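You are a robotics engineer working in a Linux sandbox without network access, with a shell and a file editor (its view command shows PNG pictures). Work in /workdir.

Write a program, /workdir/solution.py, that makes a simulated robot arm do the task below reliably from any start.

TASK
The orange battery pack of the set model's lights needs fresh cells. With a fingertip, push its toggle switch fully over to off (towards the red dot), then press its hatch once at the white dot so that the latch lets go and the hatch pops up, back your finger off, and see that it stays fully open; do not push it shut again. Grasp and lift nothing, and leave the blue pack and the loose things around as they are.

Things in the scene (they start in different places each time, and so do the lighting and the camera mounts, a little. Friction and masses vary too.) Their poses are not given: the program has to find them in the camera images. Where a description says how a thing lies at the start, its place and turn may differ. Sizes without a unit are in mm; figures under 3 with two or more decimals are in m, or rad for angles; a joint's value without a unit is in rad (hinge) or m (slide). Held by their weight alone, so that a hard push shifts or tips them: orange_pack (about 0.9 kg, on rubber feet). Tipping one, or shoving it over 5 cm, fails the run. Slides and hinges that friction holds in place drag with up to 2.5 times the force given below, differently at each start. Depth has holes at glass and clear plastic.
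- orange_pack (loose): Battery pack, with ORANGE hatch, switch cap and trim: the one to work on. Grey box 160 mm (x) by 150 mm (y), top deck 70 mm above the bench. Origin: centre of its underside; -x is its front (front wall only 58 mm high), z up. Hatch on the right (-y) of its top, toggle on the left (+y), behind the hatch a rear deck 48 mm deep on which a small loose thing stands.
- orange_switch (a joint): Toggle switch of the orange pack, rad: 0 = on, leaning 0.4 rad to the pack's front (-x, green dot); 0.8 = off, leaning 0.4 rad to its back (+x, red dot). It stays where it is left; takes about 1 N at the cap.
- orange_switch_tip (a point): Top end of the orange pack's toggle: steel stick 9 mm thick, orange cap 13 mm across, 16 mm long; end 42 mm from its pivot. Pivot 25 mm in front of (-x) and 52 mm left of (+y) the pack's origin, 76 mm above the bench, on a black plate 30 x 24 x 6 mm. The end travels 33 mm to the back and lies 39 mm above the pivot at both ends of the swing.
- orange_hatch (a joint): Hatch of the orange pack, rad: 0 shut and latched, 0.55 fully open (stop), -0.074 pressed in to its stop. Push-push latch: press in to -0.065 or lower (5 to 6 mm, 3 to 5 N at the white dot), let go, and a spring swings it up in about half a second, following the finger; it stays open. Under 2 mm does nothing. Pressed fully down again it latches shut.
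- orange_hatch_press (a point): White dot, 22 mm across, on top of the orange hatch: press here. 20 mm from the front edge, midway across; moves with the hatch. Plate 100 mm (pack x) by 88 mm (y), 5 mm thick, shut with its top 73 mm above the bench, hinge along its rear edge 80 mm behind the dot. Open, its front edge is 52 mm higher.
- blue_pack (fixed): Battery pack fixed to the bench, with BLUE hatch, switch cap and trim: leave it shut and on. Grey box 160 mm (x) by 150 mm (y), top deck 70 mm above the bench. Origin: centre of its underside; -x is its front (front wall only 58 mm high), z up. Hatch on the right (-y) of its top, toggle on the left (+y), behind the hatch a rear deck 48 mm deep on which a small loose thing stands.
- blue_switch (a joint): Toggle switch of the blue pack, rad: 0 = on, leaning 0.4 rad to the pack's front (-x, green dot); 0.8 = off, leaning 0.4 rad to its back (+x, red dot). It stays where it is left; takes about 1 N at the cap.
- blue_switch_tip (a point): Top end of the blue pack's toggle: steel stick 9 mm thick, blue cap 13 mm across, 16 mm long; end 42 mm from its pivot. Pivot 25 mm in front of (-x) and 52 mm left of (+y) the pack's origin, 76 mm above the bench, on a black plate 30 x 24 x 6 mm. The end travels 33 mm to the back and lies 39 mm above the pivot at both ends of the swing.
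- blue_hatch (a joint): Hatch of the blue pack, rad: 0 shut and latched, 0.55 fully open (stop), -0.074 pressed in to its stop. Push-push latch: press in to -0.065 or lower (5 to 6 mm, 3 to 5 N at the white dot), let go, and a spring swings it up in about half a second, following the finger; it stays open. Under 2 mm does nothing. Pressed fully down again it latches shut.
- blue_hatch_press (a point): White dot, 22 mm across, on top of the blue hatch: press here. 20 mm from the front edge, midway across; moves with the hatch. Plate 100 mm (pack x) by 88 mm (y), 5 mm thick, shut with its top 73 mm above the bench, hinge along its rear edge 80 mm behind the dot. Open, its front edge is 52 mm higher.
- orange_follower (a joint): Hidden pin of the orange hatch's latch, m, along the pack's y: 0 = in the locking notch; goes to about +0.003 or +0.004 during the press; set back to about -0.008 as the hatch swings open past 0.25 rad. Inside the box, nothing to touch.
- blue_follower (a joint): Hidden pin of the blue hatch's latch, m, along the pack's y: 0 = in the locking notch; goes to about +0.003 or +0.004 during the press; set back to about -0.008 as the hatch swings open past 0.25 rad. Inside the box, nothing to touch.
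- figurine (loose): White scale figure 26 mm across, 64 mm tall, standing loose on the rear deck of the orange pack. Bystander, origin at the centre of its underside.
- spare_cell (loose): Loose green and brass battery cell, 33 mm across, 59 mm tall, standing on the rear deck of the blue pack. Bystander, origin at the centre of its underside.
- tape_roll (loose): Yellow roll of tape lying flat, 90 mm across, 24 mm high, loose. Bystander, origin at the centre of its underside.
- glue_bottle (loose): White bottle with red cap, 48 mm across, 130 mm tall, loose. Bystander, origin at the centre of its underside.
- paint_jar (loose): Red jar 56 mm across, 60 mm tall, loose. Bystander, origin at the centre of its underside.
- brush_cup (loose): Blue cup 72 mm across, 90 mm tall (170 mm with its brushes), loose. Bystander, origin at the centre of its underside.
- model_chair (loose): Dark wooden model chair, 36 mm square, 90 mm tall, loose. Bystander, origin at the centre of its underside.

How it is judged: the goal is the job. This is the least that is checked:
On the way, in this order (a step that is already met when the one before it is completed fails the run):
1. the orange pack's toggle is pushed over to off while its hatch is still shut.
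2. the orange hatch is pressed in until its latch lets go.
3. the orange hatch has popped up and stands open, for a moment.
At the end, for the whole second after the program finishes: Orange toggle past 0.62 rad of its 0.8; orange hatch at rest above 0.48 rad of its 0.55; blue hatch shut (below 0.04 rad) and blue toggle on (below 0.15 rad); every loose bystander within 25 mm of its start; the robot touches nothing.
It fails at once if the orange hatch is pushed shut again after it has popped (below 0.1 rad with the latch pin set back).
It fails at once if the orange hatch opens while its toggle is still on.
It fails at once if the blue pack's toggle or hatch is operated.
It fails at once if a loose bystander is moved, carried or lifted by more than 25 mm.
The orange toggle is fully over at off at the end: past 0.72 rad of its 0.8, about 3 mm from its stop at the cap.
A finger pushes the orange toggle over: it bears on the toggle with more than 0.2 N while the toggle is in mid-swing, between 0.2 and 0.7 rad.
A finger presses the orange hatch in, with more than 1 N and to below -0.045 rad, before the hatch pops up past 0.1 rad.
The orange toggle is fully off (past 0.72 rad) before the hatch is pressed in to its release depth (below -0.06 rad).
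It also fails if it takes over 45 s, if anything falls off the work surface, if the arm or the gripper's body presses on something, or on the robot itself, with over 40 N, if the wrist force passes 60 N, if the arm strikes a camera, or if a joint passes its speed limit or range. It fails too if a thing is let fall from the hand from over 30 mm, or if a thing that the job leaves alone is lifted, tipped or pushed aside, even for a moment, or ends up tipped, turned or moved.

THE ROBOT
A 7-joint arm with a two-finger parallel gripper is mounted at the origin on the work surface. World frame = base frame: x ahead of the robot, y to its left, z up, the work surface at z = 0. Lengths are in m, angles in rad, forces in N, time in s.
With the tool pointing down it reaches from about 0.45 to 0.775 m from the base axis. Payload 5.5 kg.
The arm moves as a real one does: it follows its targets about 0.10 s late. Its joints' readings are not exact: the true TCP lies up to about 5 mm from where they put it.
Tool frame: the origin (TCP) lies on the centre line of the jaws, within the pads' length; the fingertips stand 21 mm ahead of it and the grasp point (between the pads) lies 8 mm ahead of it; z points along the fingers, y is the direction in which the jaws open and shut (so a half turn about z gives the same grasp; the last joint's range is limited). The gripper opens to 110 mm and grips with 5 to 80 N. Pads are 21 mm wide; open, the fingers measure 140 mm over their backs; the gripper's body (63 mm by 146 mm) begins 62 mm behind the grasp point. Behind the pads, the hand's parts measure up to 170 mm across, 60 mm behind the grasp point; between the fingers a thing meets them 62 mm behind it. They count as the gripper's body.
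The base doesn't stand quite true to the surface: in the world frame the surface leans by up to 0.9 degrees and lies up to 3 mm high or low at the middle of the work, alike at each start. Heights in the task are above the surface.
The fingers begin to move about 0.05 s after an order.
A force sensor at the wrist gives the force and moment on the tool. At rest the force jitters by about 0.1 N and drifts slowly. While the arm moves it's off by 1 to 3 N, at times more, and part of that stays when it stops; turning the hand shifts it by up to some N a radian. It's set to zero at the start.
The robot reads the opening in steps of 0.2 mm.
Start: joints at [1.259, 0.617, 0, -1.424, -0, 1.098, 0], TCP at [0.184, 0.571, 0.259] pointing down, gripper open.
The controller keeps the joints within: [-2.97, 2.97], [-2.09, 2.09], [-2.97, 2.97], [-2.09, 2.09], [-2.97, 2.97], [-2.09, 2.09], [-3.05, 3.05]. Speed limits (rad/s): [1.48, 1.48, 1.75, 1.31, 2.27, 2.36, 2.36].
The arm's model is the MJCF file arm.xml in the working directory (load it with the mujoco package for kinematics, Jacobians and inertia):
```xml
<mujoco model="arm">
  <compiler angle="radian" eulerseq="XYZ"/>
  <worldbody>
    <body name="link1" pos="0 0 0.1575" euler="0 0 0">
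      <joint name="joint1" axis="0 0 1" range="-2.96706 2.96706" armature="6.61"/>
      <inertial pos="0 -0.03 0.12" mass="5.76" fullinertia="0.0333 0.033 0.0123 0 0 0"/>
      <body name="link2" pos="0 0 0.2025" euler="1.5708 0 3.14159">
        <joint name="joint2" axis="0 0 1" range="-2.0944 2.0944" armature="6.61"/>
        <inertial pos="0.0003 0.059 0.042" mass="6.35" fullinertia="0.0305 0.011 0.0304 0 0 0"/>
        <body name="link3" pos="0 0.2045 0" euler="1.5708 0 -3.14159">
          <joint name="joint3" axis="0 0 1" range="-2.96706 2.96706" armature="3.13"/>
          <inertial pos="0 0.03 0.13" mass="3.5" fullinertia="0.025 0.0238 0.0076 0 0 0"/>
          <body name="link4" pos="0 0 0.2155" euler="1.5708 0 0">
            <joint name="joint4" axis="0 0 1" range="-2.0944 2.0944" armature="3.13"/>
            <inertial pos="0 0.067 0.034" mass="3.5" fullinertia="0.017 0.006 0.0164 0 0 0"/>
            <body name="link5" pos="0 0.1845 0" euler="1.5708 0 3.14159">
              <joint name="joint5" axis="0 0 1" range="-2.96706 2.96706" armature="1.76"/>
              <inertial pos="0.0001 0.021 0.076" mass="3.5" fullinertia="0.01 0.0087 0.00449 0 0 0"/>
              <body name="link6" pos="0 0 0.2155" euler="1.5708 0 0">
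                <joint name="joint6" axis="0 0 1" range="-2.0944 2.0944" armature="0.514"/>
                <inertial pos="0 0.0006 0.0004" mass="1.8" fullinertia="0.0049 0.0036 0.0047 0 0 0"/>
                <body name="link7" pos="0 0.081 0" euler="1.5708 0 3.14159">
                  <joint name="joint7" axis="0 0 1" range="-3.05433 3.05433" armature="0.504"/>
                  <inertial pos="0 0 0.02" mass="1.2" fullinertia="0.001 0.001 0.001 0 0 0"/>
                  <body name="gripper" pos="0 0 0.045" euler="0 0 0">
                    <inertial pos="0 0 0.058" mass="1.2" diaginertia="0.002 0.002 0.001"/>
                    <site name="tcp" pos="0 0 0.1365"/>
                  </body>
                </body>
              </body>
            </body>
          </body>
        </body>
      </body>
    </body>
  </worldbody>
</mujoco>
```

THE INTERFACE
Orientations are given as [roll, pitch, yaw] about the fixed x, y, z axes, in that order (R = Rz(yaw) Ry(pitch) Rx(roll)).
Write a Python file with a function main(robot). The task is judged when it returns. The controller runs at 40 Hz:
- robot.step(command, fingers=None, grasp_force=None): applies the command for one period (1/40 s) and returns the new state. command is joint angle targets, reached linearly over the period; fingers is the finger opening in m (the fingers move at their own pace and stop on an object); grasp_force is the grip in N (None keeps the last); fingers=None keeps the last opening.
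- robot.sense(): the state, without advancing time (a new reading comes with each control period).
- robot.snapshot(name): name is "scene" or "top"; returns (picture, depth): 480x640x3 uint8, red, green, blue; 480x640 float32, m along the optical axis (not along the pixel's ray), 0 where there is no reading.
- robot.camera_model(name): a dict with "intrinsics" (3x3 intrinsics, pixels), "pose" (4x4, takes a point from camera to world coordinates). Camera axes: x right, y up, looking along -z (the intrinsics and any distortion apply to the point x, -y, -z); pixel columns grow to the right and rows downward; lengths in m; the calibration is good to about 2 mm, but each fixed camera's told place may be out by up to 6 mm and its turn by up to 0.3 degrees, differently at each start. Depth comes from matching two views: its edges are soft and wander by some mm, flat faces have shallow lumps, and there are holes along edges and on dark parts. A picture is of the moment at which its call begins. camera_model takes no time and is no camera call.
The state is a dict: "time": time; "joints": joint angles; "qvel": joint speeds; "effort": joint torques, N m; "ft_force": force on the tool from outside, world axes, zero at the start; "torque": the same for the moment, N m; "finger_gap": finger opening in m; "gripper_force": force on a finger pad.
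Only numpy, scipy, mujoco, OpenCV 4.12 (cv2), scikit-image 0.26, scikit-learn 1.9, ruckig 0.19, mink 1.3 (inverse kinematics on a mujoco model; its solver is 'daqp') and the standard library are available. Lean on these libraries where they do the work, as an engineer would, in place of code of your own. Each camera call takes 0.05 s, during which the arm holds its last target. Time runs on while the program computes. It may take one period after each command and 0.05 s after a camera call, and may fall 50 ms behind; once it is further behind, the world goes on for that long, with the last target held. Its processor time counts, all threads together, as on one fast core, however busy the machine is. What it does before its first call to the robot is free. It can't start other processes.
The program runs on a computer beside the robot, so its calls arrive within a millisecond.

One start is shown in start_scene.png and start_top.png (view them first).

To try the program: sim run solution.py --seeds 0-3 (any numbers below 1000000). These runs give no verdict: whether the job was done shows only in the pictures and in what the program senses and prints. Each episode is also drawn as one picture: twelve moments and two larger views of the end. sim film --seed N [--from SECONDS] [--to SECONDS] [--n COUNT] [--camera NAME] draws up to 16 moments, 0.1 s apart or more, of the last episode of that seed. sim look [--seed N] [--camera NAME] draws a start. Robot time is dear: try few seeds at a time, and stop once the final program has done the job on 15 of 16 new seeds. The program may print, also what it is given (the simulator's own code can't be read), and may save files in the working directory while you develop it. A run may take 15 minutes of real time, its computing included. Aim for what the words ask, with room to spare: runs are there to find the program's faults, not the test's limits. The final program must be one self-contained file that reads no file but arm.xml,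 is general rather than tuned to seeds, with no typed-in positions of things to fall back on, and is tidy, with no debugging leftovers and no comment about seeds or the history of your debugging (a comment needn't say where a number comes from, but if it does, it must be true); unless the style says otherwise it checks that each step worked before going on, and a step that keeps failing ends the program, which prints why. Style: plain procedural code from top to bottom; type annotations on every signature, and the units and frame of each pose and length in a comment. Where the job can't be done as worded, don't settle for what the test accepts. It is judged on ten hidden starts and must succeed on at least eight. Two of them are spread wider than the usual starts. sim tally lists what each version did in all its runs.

View /workdir/start_scene.png

View /workdir/start_top.png

```bash
cd /workdir; ls -la; sim --help; nproc; python -V
```

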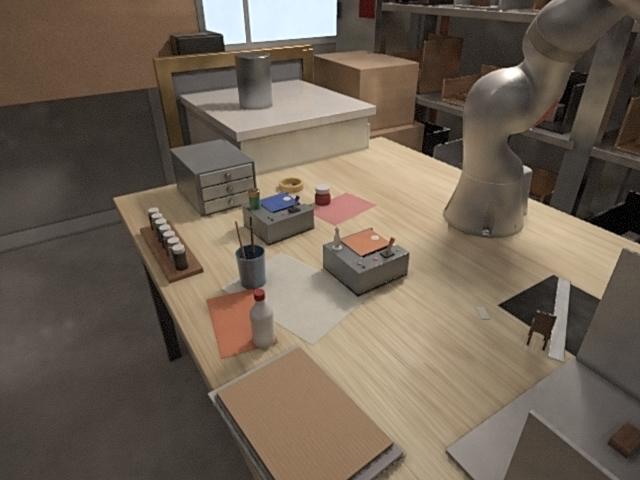

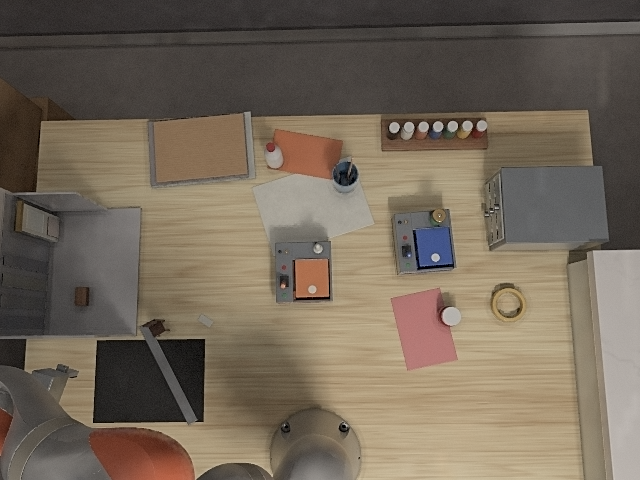

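```text
total 840
drwxr-xr-x  3 agent agent   4096 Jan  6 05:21 .
drwxr-xr-x 23 root  root    4096 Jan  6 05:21 ..
-rw-r--r--  1 agent agent   2241 Jan  1  1970 arm.xml
drwxr-xr-x  2 agent agent   4096 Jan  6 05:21 pics
-rw-r--r--  1 agent agent 431615 Jan  1  1970 start_scene.png
-rw-r--r--  1 agent agent 408576 Jan  1  1970 start_top.png
usage: sim [-h] {run,look,film,tally} ...

positional arguments:
  {run,look,film,tally}

options:
  -h, --help            show this help message and exit
4
Python 3.13.15
```

```bash
cd /workdir; sim run --help; sim look --help; mkdir -p data; cat > cap.py <<'E'
import numpy as np, glob
def main(robot):
    n=len(glob.glob('data/s*.npz'))
    d={}
    for c in ('top','scene'):
        ims=[robot.snapshot(c) for _ in range(4)]
        m=robot.camera_model(c)
        d[c+'_rgb']=np.array([i[0] for i in ims]); d[c+'_d']=np.array([i[1] for i in ims]); d[c+'_K']=m['intrinsics']; d[c+'_T']=m['pose']
        print(c,m)
    print(robot.sense())
    np.savez_compressed('data/s%d_%d.npz'%(n,int(abs(d['top_T'][0][3])*1e6)),**d)
E
sim run cap.py --seeds 0-5; ls data pics
```

```text
usage: sim run [-h] [--seeds SEEDS] [--film] program

positional arguments:
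  program

options:
  -h, --help     show this help message and exit
  --seeds SEEDS
  --film
usage: sim look [-h] [--seed SEED] [--camera CAMERA]

options:
  -h, --help       show this help message and exit
  --seed SEED
  --camera CAMERA
seed 0: ran (2.54 s, 0.84 s of it while the program computed)
  peaks (forces smoothed over 0.04 s; joint_speed as a share of its limit): {'wrist_N': 0.04, 'joint_speed': 0.0}
  printed:
    top {'intrinsics': array([[557.76267072,   0.        , 318.46197134],
           [  0.        , 557.76267072, 240.54167904],
           [  0.        ,   0.        ,   1.        ]]), 'pose': array([[-7.30380485e-03,  9.86402556e-01, -1.64184808e-01,
             3.28571945e-01],
           [-9.99973324e-01, -7.19181841e-03,  1.27650021e-03,
            -4.03790292e-02],
           [ 7.83557398e-05,  1.64189752e-01,  9.86428771e-01,
             1.53452424e+00],
           [ 0.00000000e+00,  0.00000000e+00,  0.00000000e+00,
             1.00000000e+00]])}
    scene {'intrinsics': array([[431.50379436,   0.        , 322.26132654],
           [  0.        , 431.50379436, 238.16674105],
           [  0.        ,   0.        ,   1.        ]]), 'pose': array([[-0.85045753, -0.28104769,  0.44467313,  1.03886212],
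           [ 0.52588188, -0.4751982 ,  0.70543243,  0.74334532],
           [ 0.01304771,  0.83378586,  0.55193377,  0.68502299],
           [ 0.        ,  0.        ,  0.        ,  1.        ]])}
    {'time': 0.4, 'joints': array([ 1.25899673e+00,  6.17301469e-01, -2.78559813e-06, -1.42439708e+00,
           -7.44355760e-06,  1.09830274e+00,  8.09703573e-06]), 'qvel': array([ 0.00021875,  0.00045183,  0.00101481, -0.00044435,  0.0002086 ,
           -0.0008573 , -0.00048242]), 'effort': array([-2.58858264e-01, -6.04055904e+01, -5.98044169e-01,  2.47033096e+01,
           -6.84637466e-01, -6.89541465e-03,  3.16109244e-02]), 'ft_force': array([0.09041007, 0.11308261, 0.08942817]), 'torque': array([-0.00060443,  0.00403905, -0.00461039]), 'gripper_force': 0.0, 'finger_gap': 0.110432}
seed 1: ran (2.55 s, 0.85 s of it while the program computed)
  peaks (forces smoothed over 0.04 s; joint_speed as a share of its limit): {'wrist_N': 0.04, 'joint_speed': 0.0}
  printed:
    top {'intrinsics': array([[557.76267072,   0.        , 318.46197134],
           [  0.        , 557.76267072, 240.54167904],
           [  0.        ,   0.        ,   1.        ]]), 'pose': array([[-0.01991211,  0.98514296, -0.170578  ,  0.3111689 ],
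           [-0.99978344, -0.02065202, -0.00256419, -0.02982504],
           [-0.00604887,  0.17049   ,  0.98534084,  1.55567809],
           [ 0.        ,  0.        ,  0.        ,  1.        ]])}
    scene {'intrinsics': array([[431.50379436,   0.        , 322.26132654],
           [  0.        , 431.50379436, 238.16674105],
           [  0.        ,   0.        ,   1.        ]]), 'pose': array([[-0.83990259, -0.28634298,  0.4610546 ,  1.04146824],
           [ 0.54263161, -0.45979319,  0.70295175,  0.72196531],
           [ 0.01070447,  0.84059379,  0.54156024,  0.64661644],
           [ 0.        ,  0.        ,  0.        ,  1.        ]])}
    {'time': 0.4, 'joints': array([ 1.25900435e+00,  6.17302452e-01, -2.43418509e-06, -1.42439992e+00,
            4.36279236e-06,  1.09830192e+00, -3.61104720e-06]), 'qvel': array([-2.05604842e-05, -6.22242692e-04,  5.29242250e-04,  1.81296215e-04,
            3.00599799e-04,  6.59920860e-04,  6.65026711e-04]), 'effort': array([-2.91168616e-01, -6.05000751e+01, -6.00719341e-01,  2.46282458e+01,
           -6.47998844e-01, -2.60353938e-02,  4.77062500e-02]), 'ft_force': array([ 0.21145783,  0.01518683, -0.04359332]), 'torque': array([ 0.00307769,  0.00353389, -0.00168298]), 'gripper_force': 0.0, 'finger_gap': 0.110432}
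seed 2: ran (2.51 s, 0.81 s of it while the program computed)
  peaks (forces smoothed over 0.04 s; joint_speed as a share of its limit): {'wrist_N': 0.04, 'joint_speed': 0.0}
  printed:
    top {'intrinsics': array([[557.76267072,   0.        , 318.46197134],
           [  0.        , 557.76267072, 240.54167904],
           [  0.        ,   0.        ,   1.        ]]), 'pose': array([[ 0.01453009,  0.98567936, -0.1680032 ,  0.3226241 ],
           [-0.9996728 ,  0.0178578 ,  0.01831351, -0.01287438],
           [ 0.02105142,  0.16768214,  0.98561632,  1.56094657],
           [ 0.        ,  0.        ,  0.        ,  1.        ]])}
    scene {'intrinsics': array([[431.50379436,   0.        , 322.26132654],
           [  0.        , 431.50379436, 238.16674105],
           [  0.        ,   0.        ,   1.        ]]), 'pose': array([[-0.84442008, -0.30149461,  0.44278181,  1.05810079],
           [ 0.53538632, -0.4475589 ,  0.71627685,  0.74951479],
           [-0.01778267,  0.84189788,  0.53934381,  0.67070363],
           [ 0.        ,  0.        ,  0.        ,  1.        ]])}
    {'time': 0.4, 'joints': array([ 1.25900649e+00,  6.17303278e-01,  2.03399389e-06, -1.42439215e+00,
           -4.36298042e-06,  1.09830072e+00, -3.19846358e-06]), 'qvel': array([ 0.00128   , -0.00040138, -0.00160732, -0.00063795, -0.00046449,
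           -0.00075273,  0.0009941 ]), 'effort': array([-2.96474201e-01, -6.03788383e+01, -5.07885926e-01,  2.47351756e+01,
           -6.62201712e-01, -2.44767428e-02,  1.09819927e-01]), 'ft_force': array([ 0.18329304, -0.10824939,  0.10828728]), 'torque': array([-0.00243004, -0.00395896, -0.00034308]), 'gripper_force': 0.0, 'finger_gap': 0.110432}
seed 3: ran (2.56 s, 0.86 s of it while the program computed)
  peaks (forces smoothed over 0.04 s; joint_speed as a share of its limit): {'wrist_N': 0.04, 'joint_speed': 0.0}
  printed:
    top {'intrinsics': array([[557.76267072,   0.        , 318.46197134],
           [  0.        , 557.76267072, 240.54167904],
           [  0.        ,   0.        ,   1.        ]]), 'pose': array([[ 0.02315769,  0.98934716, -0.14372166,  0.33565807],
           [-0.99972014,  0.02222191, -0.00811309, -0.0296734 ],
           [-0.00483289,  0.14386931,  0.98958489,  1.56177855],
           [ 0.        ,  0.        ,  0.        ,  1.        ]])}
    scene {'intrinsics': array([[431.50379436,   0.        , 322.26132654],
           [  0.        , 431.50379436, 238.16674105],
           [  0.        ,   0.        ,   1.        ]]), 'pose': array([[-0.84507843, -0.29287874,  0.4472857 ,  1.05733082],
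           [ 0.53463651, -0.45901793,  0.70955362,  0.73407294],
           [-0.00250102,  0.83876372,  0.54448982,  0.67196871],
           [ 0.        ,  0.        ,  0.        ,  1.        ]])}
    {'time': 0.4, 'joints': array([ 1.25900618e+00,  6.17298643e-01, -4.32384294e-06, -1.42439940e+00,
           -4.12968248e-06,  1.09829117e+00, -7.54310577e-06]), 'qvel': array([-0.00030089, -0.00034122, -0.0004038 ,  0.00085706,  0.00100454,
            0.00057214, -0.00031908]), 'effort': array([-3.19865570e-01, -6.03953945e+01, -5.91580534e-01,  2.47177993e+01,
           -6.63445499e-01, -7.28091625e-02, -6.64687764e-03]), 'ft_force': array([-0.02156821, -0.15663722,  0.02958094]), 'torque': array([0.00434615, 0.00309674, 0.0078818 ]), 'gripper_force': 0.0, 'finger_gap': 0.110432}
seed 4: ran (2.53 s, 0.83 s of it while the program computed)
  peaks (forces smoothed over 0.04 s; joint_speed as a share of its limit): {'wrist_N': 0.04, 'joint_speed': 0.0}
  printed:
    top {'intrinsics': array([[557.76267072,   0.        , 318.46197134],
           [  0.        , 557.76267072, 240.54167904],
           [  0.        ,   0.        ,   1.        ]]), 'pose': array([[ 0.01179276,  0.98507261, -0.17173491,  0.31224146],
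           [-0.99987028,  0.0097325 , -0.01283378, -0.04293091],
           [-0.0109708 ,  0.17186398,  0.9850596 ,  1.55905024],
           [ 0.        ,  0.        ,  0.        ,  1.        ]])}
    scene {'intrinsics': array([[431.50379436,   0.        , 322.26132654],
           [  0.        , 431.50379436, 238.16674105],
           [  0.        ,   0.        ,   1.        ]]), 'pose': array([[-0.83408083, -0.29459359,  0.46639446,  1.05490049],
           [ 0.55163868, -0.44237852,  0.70710396,  0.75915613],
           [-0.0019854 ,  0.84706308,  0.53148866,  0.67164297],
           [ 0.        ,  0.        ,  0.        ,  1.        ]])}
    {'time': 0.4, 'joints': array([ 1.25900542e+00,  6.17301617e-01, -3.53995458e-06, -1.42439706e+00,
            5.08249241e-06,  1.09829837e+00,  6.38386344e-06]), 'qvel': array([ 1.03686521e-03,  2.71335253e-07,  8.14351242e-05, -6.33816743e-04,
           -4.71159700e-04,  8.66520063e-04, -8.23265555e-05]), 'effort': array([-2.23416132e-01, -6.03582810e+01, -6.21343423e-01,  2.46250379e+01,
           -6.43616917e-01, -4.52616445e-02,  6.63504869e-02]), 'ft_force': array([ 0.04159763, -0.07868138,  0.09532505]), 'torque': array([-0.0003372 , -0.00528607, -0.00159164]), 'gripper_force': 0.0, 'finger_gap': 0.110432}
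seed 5: ran (2.53 s, 0.83 s of it while the program computed)
  peaks (forces smoothed over 0.04 s; joint_speed as a share of its limit): {'wrist_N': 0.04, 'joint_speed': 0.0}
  printed:
    top {'intrinsics': array([[557.76267072,   0.        , 318.46197134],
           [  0.        , 557.76267072, 240.54167904],
           [  0.        ,   0.        ,   1.        ]]), 'pose': array([[-0.01600806,  0.98682747, -0.16098224,  0.32107849],
           [-0.99980453, -0.01392966,  0.01403111, -0.01797406],
           [ 0.01160385,  0.16117539,  0.98685756,  1.54670177],
           [ 0.        ,  0.        ,  0.        ,  1.        ]])}
    scene {'intrinsics': array([[431.50379436,   0.        , 322.26132654],
           [  0.        , 431.50379436, 238.16674105],
           [  0.        ,   0.        ,   1.        ]]), 'pose': array([[-0.86284287, -0.2527274 ,  0.43775684,  1.04512476],
           [ 0.50482088, -0.47480203,  0.72091533,  0.73115292],
           [ 0.02565278,  0.84302544,  0.53726161,  0.67085523],
           [ 0.        ,  0.        ,  0.        ,  1.        ]])}
    {'time': 0.4, 'joints': array([ 1.25900100e+00,  6.17305646e-01,  5.06960295e-06, -1.42439838e+00,
            5.48384561e-06,  1.09829572e+00,  1.30766474e-06]), 'qvel': array([ 0.00042059,  0.00038895, -0.00093135, -0.00035162,  0.00082254,
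           -0.00029494, -0.00087231]), 'effort': array([-2.42292730e-01, -6.03578988e+01, -5.61936212e-01,  2.46898656e+01,
           -6.77591589e-01, -1.17550327e-01,  1.91640793e-02]), 'ft_force': array([ 0.10918166,  0.01370072, -0.0093078 ]), 'torque': array([-0.00346417, -0.00051111,  0.00291854]), 'gripper_force': 0.0, 'finger_gap': 0.110432}
6 run
data:
s0_311168.npz
s0_322624.npz
s0_328571.npz
s0_335658.npz
s4_312241.npz
s4_321078.npz

pics:
```

```bash
cd /workdir; cat > v.py <<'E'
import numpy as np, glob, cv2
fs=sorted(glob.glob('data/s*.npz'))
D=[np.load(f) for f in fs]
cv2.imwrite('a.png',np.vstack([np.hstack([d['top_rgb'][0] for d in D[i:i+3]]) for i in (0,3)])[...,::-1])
cv2.imwrite('b.png',np.vstack([np.hstack([d['scene_rgb'][0] for d in D[i:i+3]]) for i in (0,3)])[...,::-1])
d=D[2]
def cloud(dep,K,T):
    v,u=np.mgrid[:480,:640]
    p=np.stack([(u-K[0,2])/K[0,0]*dep,-(v-K[1,2])/K[1,1]*dep,-dep],-1)
    return p@T[:3,:3].T+T[:3,3]
rows=[]
for c,(x,y) in (('top',(250,220)),('scene',(312,205))):
    P=cloud(d[c+'_d'][0],d[c+'_K'],d[c+'_T'])
    z=cv2.applyColorMap(np.clip((P[...,2]+.02)/.15*255,0,255).astype('u1'),cv2.COLORMAP_TURBO); z[d[c+'_d'][0]==0]=0
    r=[cv2.resize(i[y:y+100,x:x+110],None,fx=6,fy=6,interpolation=k) for i,k in ((d[c+'_rgb'][0][...,::-1],cv2.INTER_CUBIC),(d[c+'_rgb'].mean(0).astype('u1')[...,::-1],cv2.INTER_CUBIC),(z,0))]
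    rows.append(np.hstack(r))
    print(d[c+'_d'][:,y+50:y+70,x+50:x+70].std(0).mean())
cv2.imwrite('c.png',np.vstack(rows))
E
python v.py; ls . pics
```

View /workdir/a.png

View /workdir/b.png

View /workdir/c.png

```text
0.011189482
0.014319023
.:
a.png
arm.xml
b.png
c.png
cap.py
data
pics
start_scene.png
start_top.png
v.py

pics:
```

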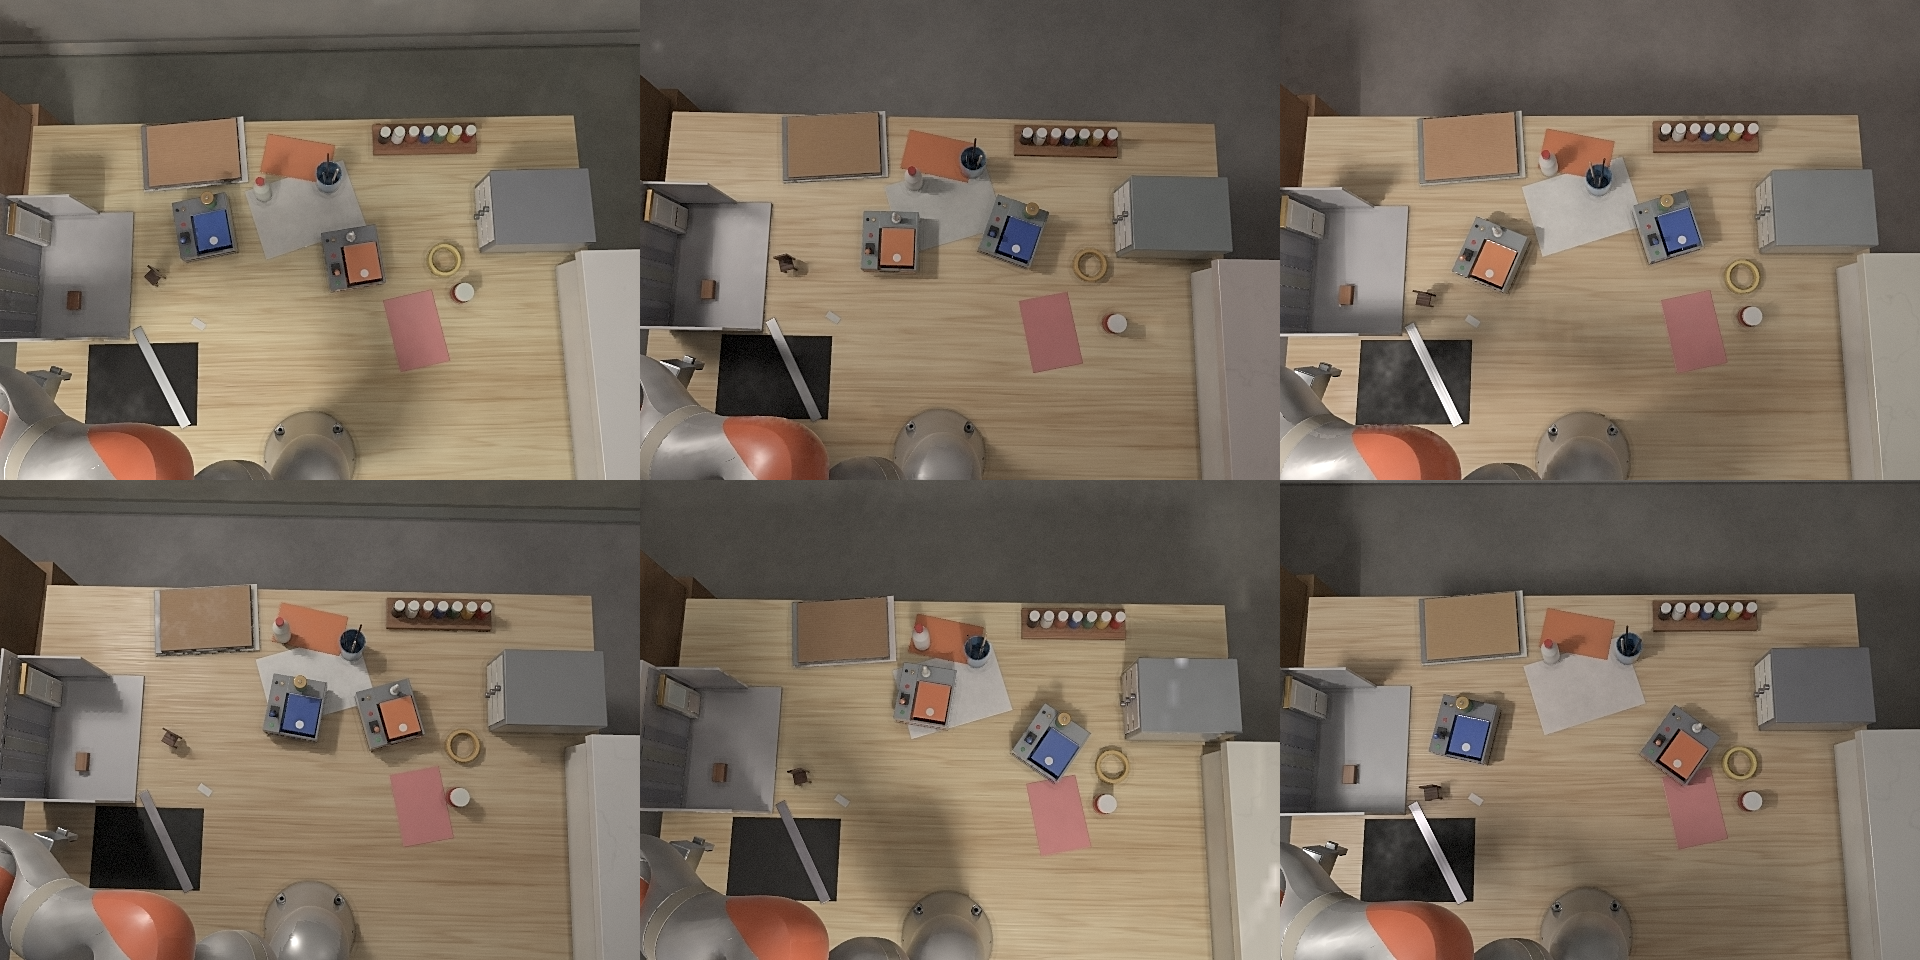

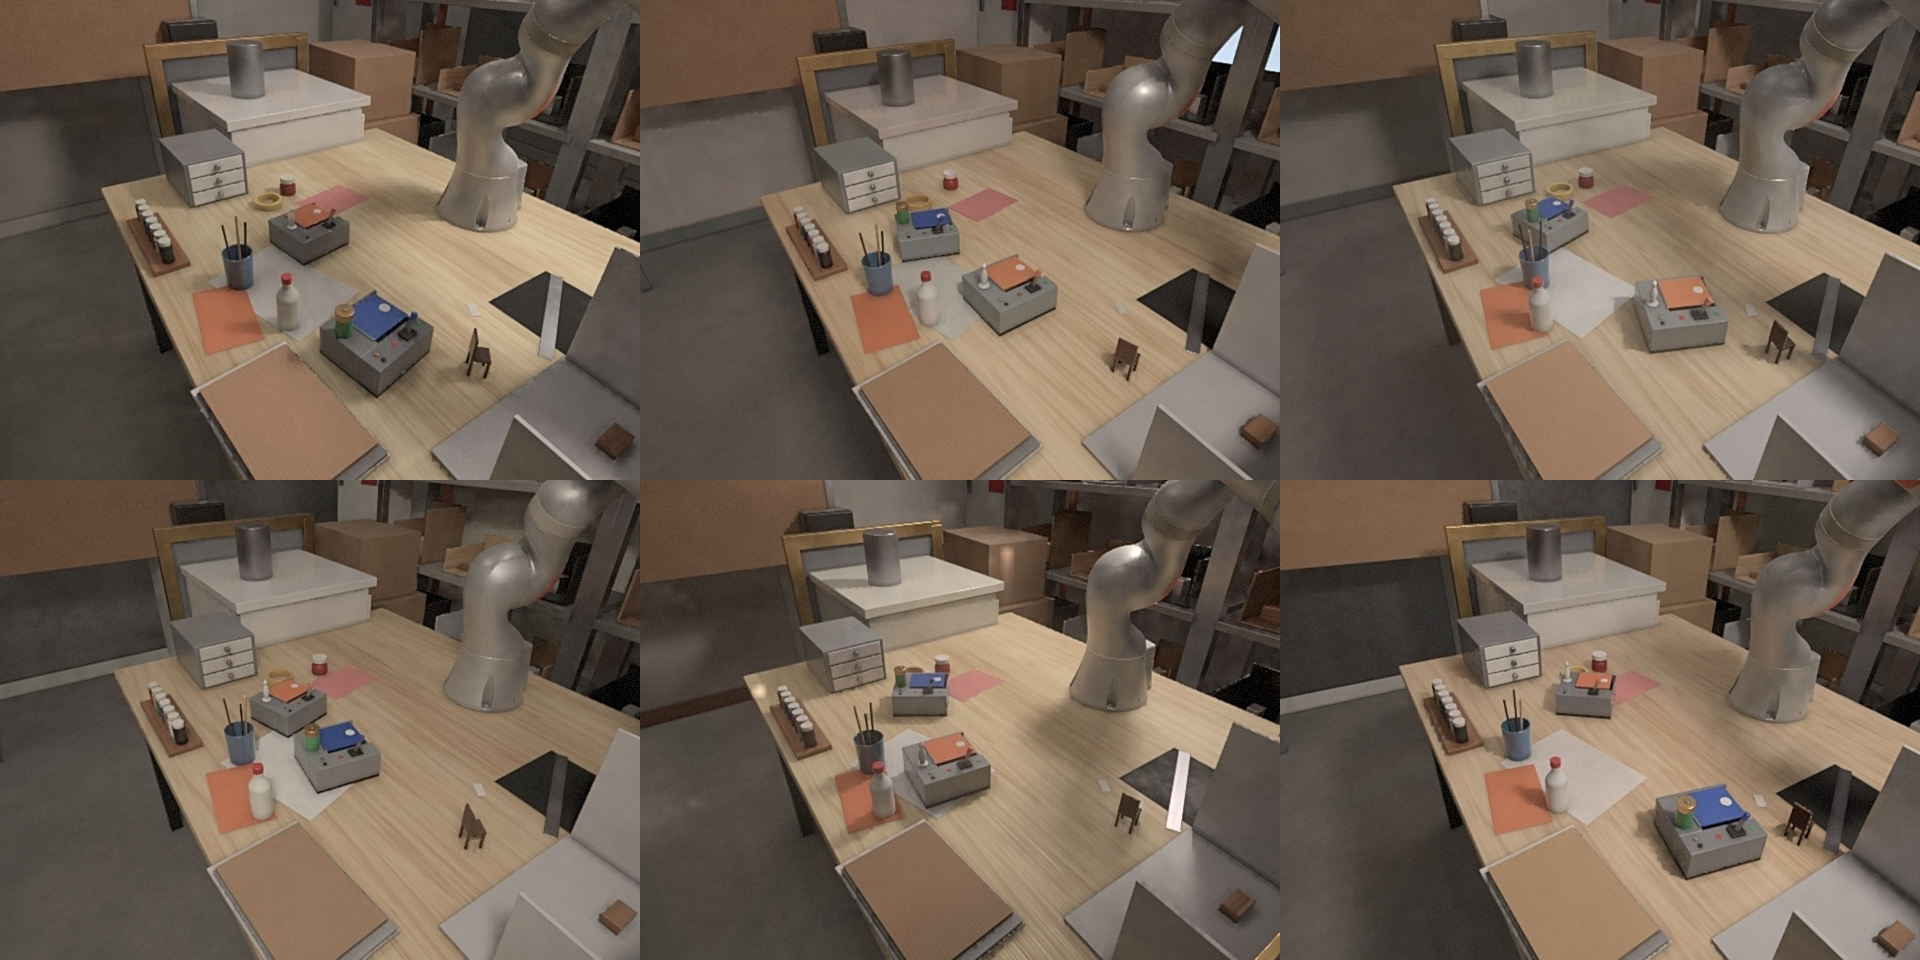

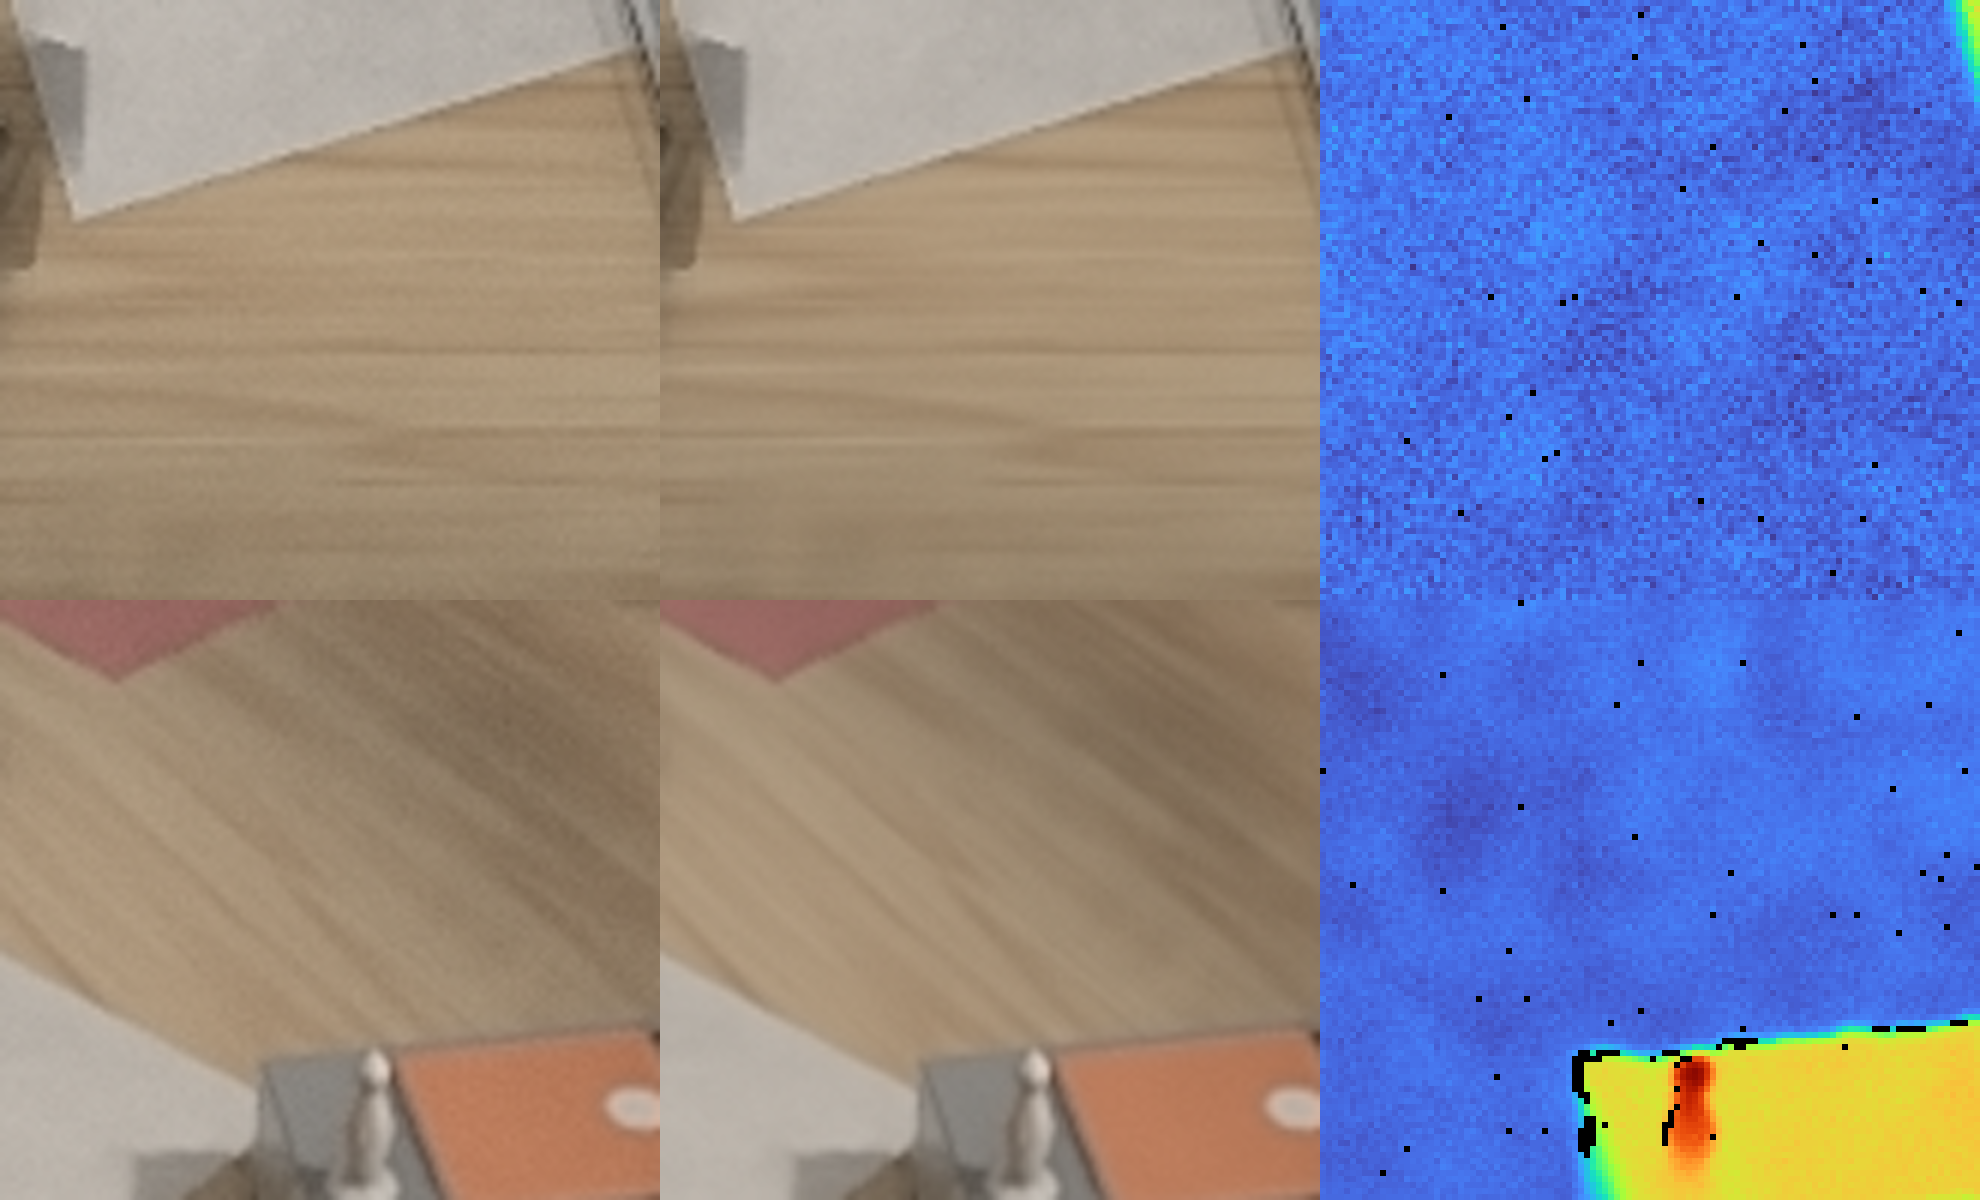

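```bash
cd /workdir; cat > v.py <<'E'
import numpy as np, glob, cv2
fs=sorted(glob.glob('data/s*.npz'))
D=[np.load(f) for f in fs]
def cloud(dep,K,T):
    v,u=np.mgrid[:480,:640]
    p=np.stack([(u-K[0,2])/K[0,0]*dep,-(v-K[1,2])/K[1,1]*dep,-dep],-1)
    return p@T[:3,:3].T+T[:3,3]
rows={'top':[],'scene':[]}
for d in D:
  for c in ('top','scene'):
    dep=np.median(d[c+'_d'],0); P=cloud(dep,d[c+'_K'],d[c+'_T'])
    rgb=d[c+'_rgb'].mean(0).astype('u1'); h=cv2.cvtColor(rgb,cv2.COLOR_RGB2HSV)
    W=(P[...,0]>.3)&(P[...,0]<.85)&(abs(P[...,1])<.45)&(dep>0)
    m=W&(abs(P[...,2])<.015); A=np.c_[P[m][:,:2]-[.6,0],np.ones(m.sum())]; pl=np.linalg.lstsq(A,P[m][:,2],rcond=None)[0]
    m=W&(h[...,0]<15)&(h[...,1]>110)&(abs(P[...,2]-.073)<.015)
    n,l,s,ce=cv2.connectedComponentsWithStats(m.astype('u1')); k=1+s[1:,4].argmax()
    print(c,pl.round(4),P[l==k].mean(0).round(4),np.median(h[l==k],0),s[k,4])
    x,y=(ce[k]-[50,45]).astype(int)
    rows[c].append(cv2.resize(rgb[y:y+100,x:x+100,::-1],None,fx=6,fy=6,interpolation=cv2.INTER_CUBIC))
for c in rows: cv2.imwrite(c+'.png',np.vstack([np.hstack(rows[c][:3]),np.hstack(rows[c][3:])]))
E
python v.py
```

View /workdir/top.png

View /workdir/scene.png

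```text
top [-0.0033  0.0056 -0.0008] [ 0.5097 -0.142   0.0716] [  9. 138. 150.] 929
scene [ 0.0015  0.0029 -0.0057] [ 0.5155 -0.1436  0.0657] [  9. 138. 145.] 463
top [-0.0001  0.0008 -0.0005] [0.5586 0.1256 0.0716] [ 10. 139. 157.] 975
scene [ 0.0018  0.004  -0.0064] [0.5497 0.1325 0.0661] [ 10. 135. 171.] 843
top [-0.0014  0.0027  0.0003] [0.5176 0.2377 0.0735] [ 10. 135. 190.] 1061
scene [-0.0057  0.0036 -0.0012] [0.5064 0.2302 0.0736] [ 10. 130. 184.] 923
top [-0.0025 -0.0029  0.0066] [ 0.5681 -0.236   0.0788] [ 10. 141. 170.] 1001
scene [ 0.0006 -0.0027 -0.0014] [ 0.5693 -0.2277  0.0698] [  9. 138. 165.] 482
top [-0.0004  0.0007 -0.0037] [0.6281 0.0513 0.0672] [  9. 143. 173.] 935
scene [-0.0044  0.0014  0.0032] [0.6352 0.0562 0.075 ] [  8. 131. 181.] 746
top [ 0.0053  0.004  -0.0064] [ 0.4701 -0.2672  0.0656] [  9. 144. 161.] 963
scene [-0.0031 -0.0003  0.0005] [ 0.4799 -0.2674  0.0733] [  8. 128. 180.] 379
```

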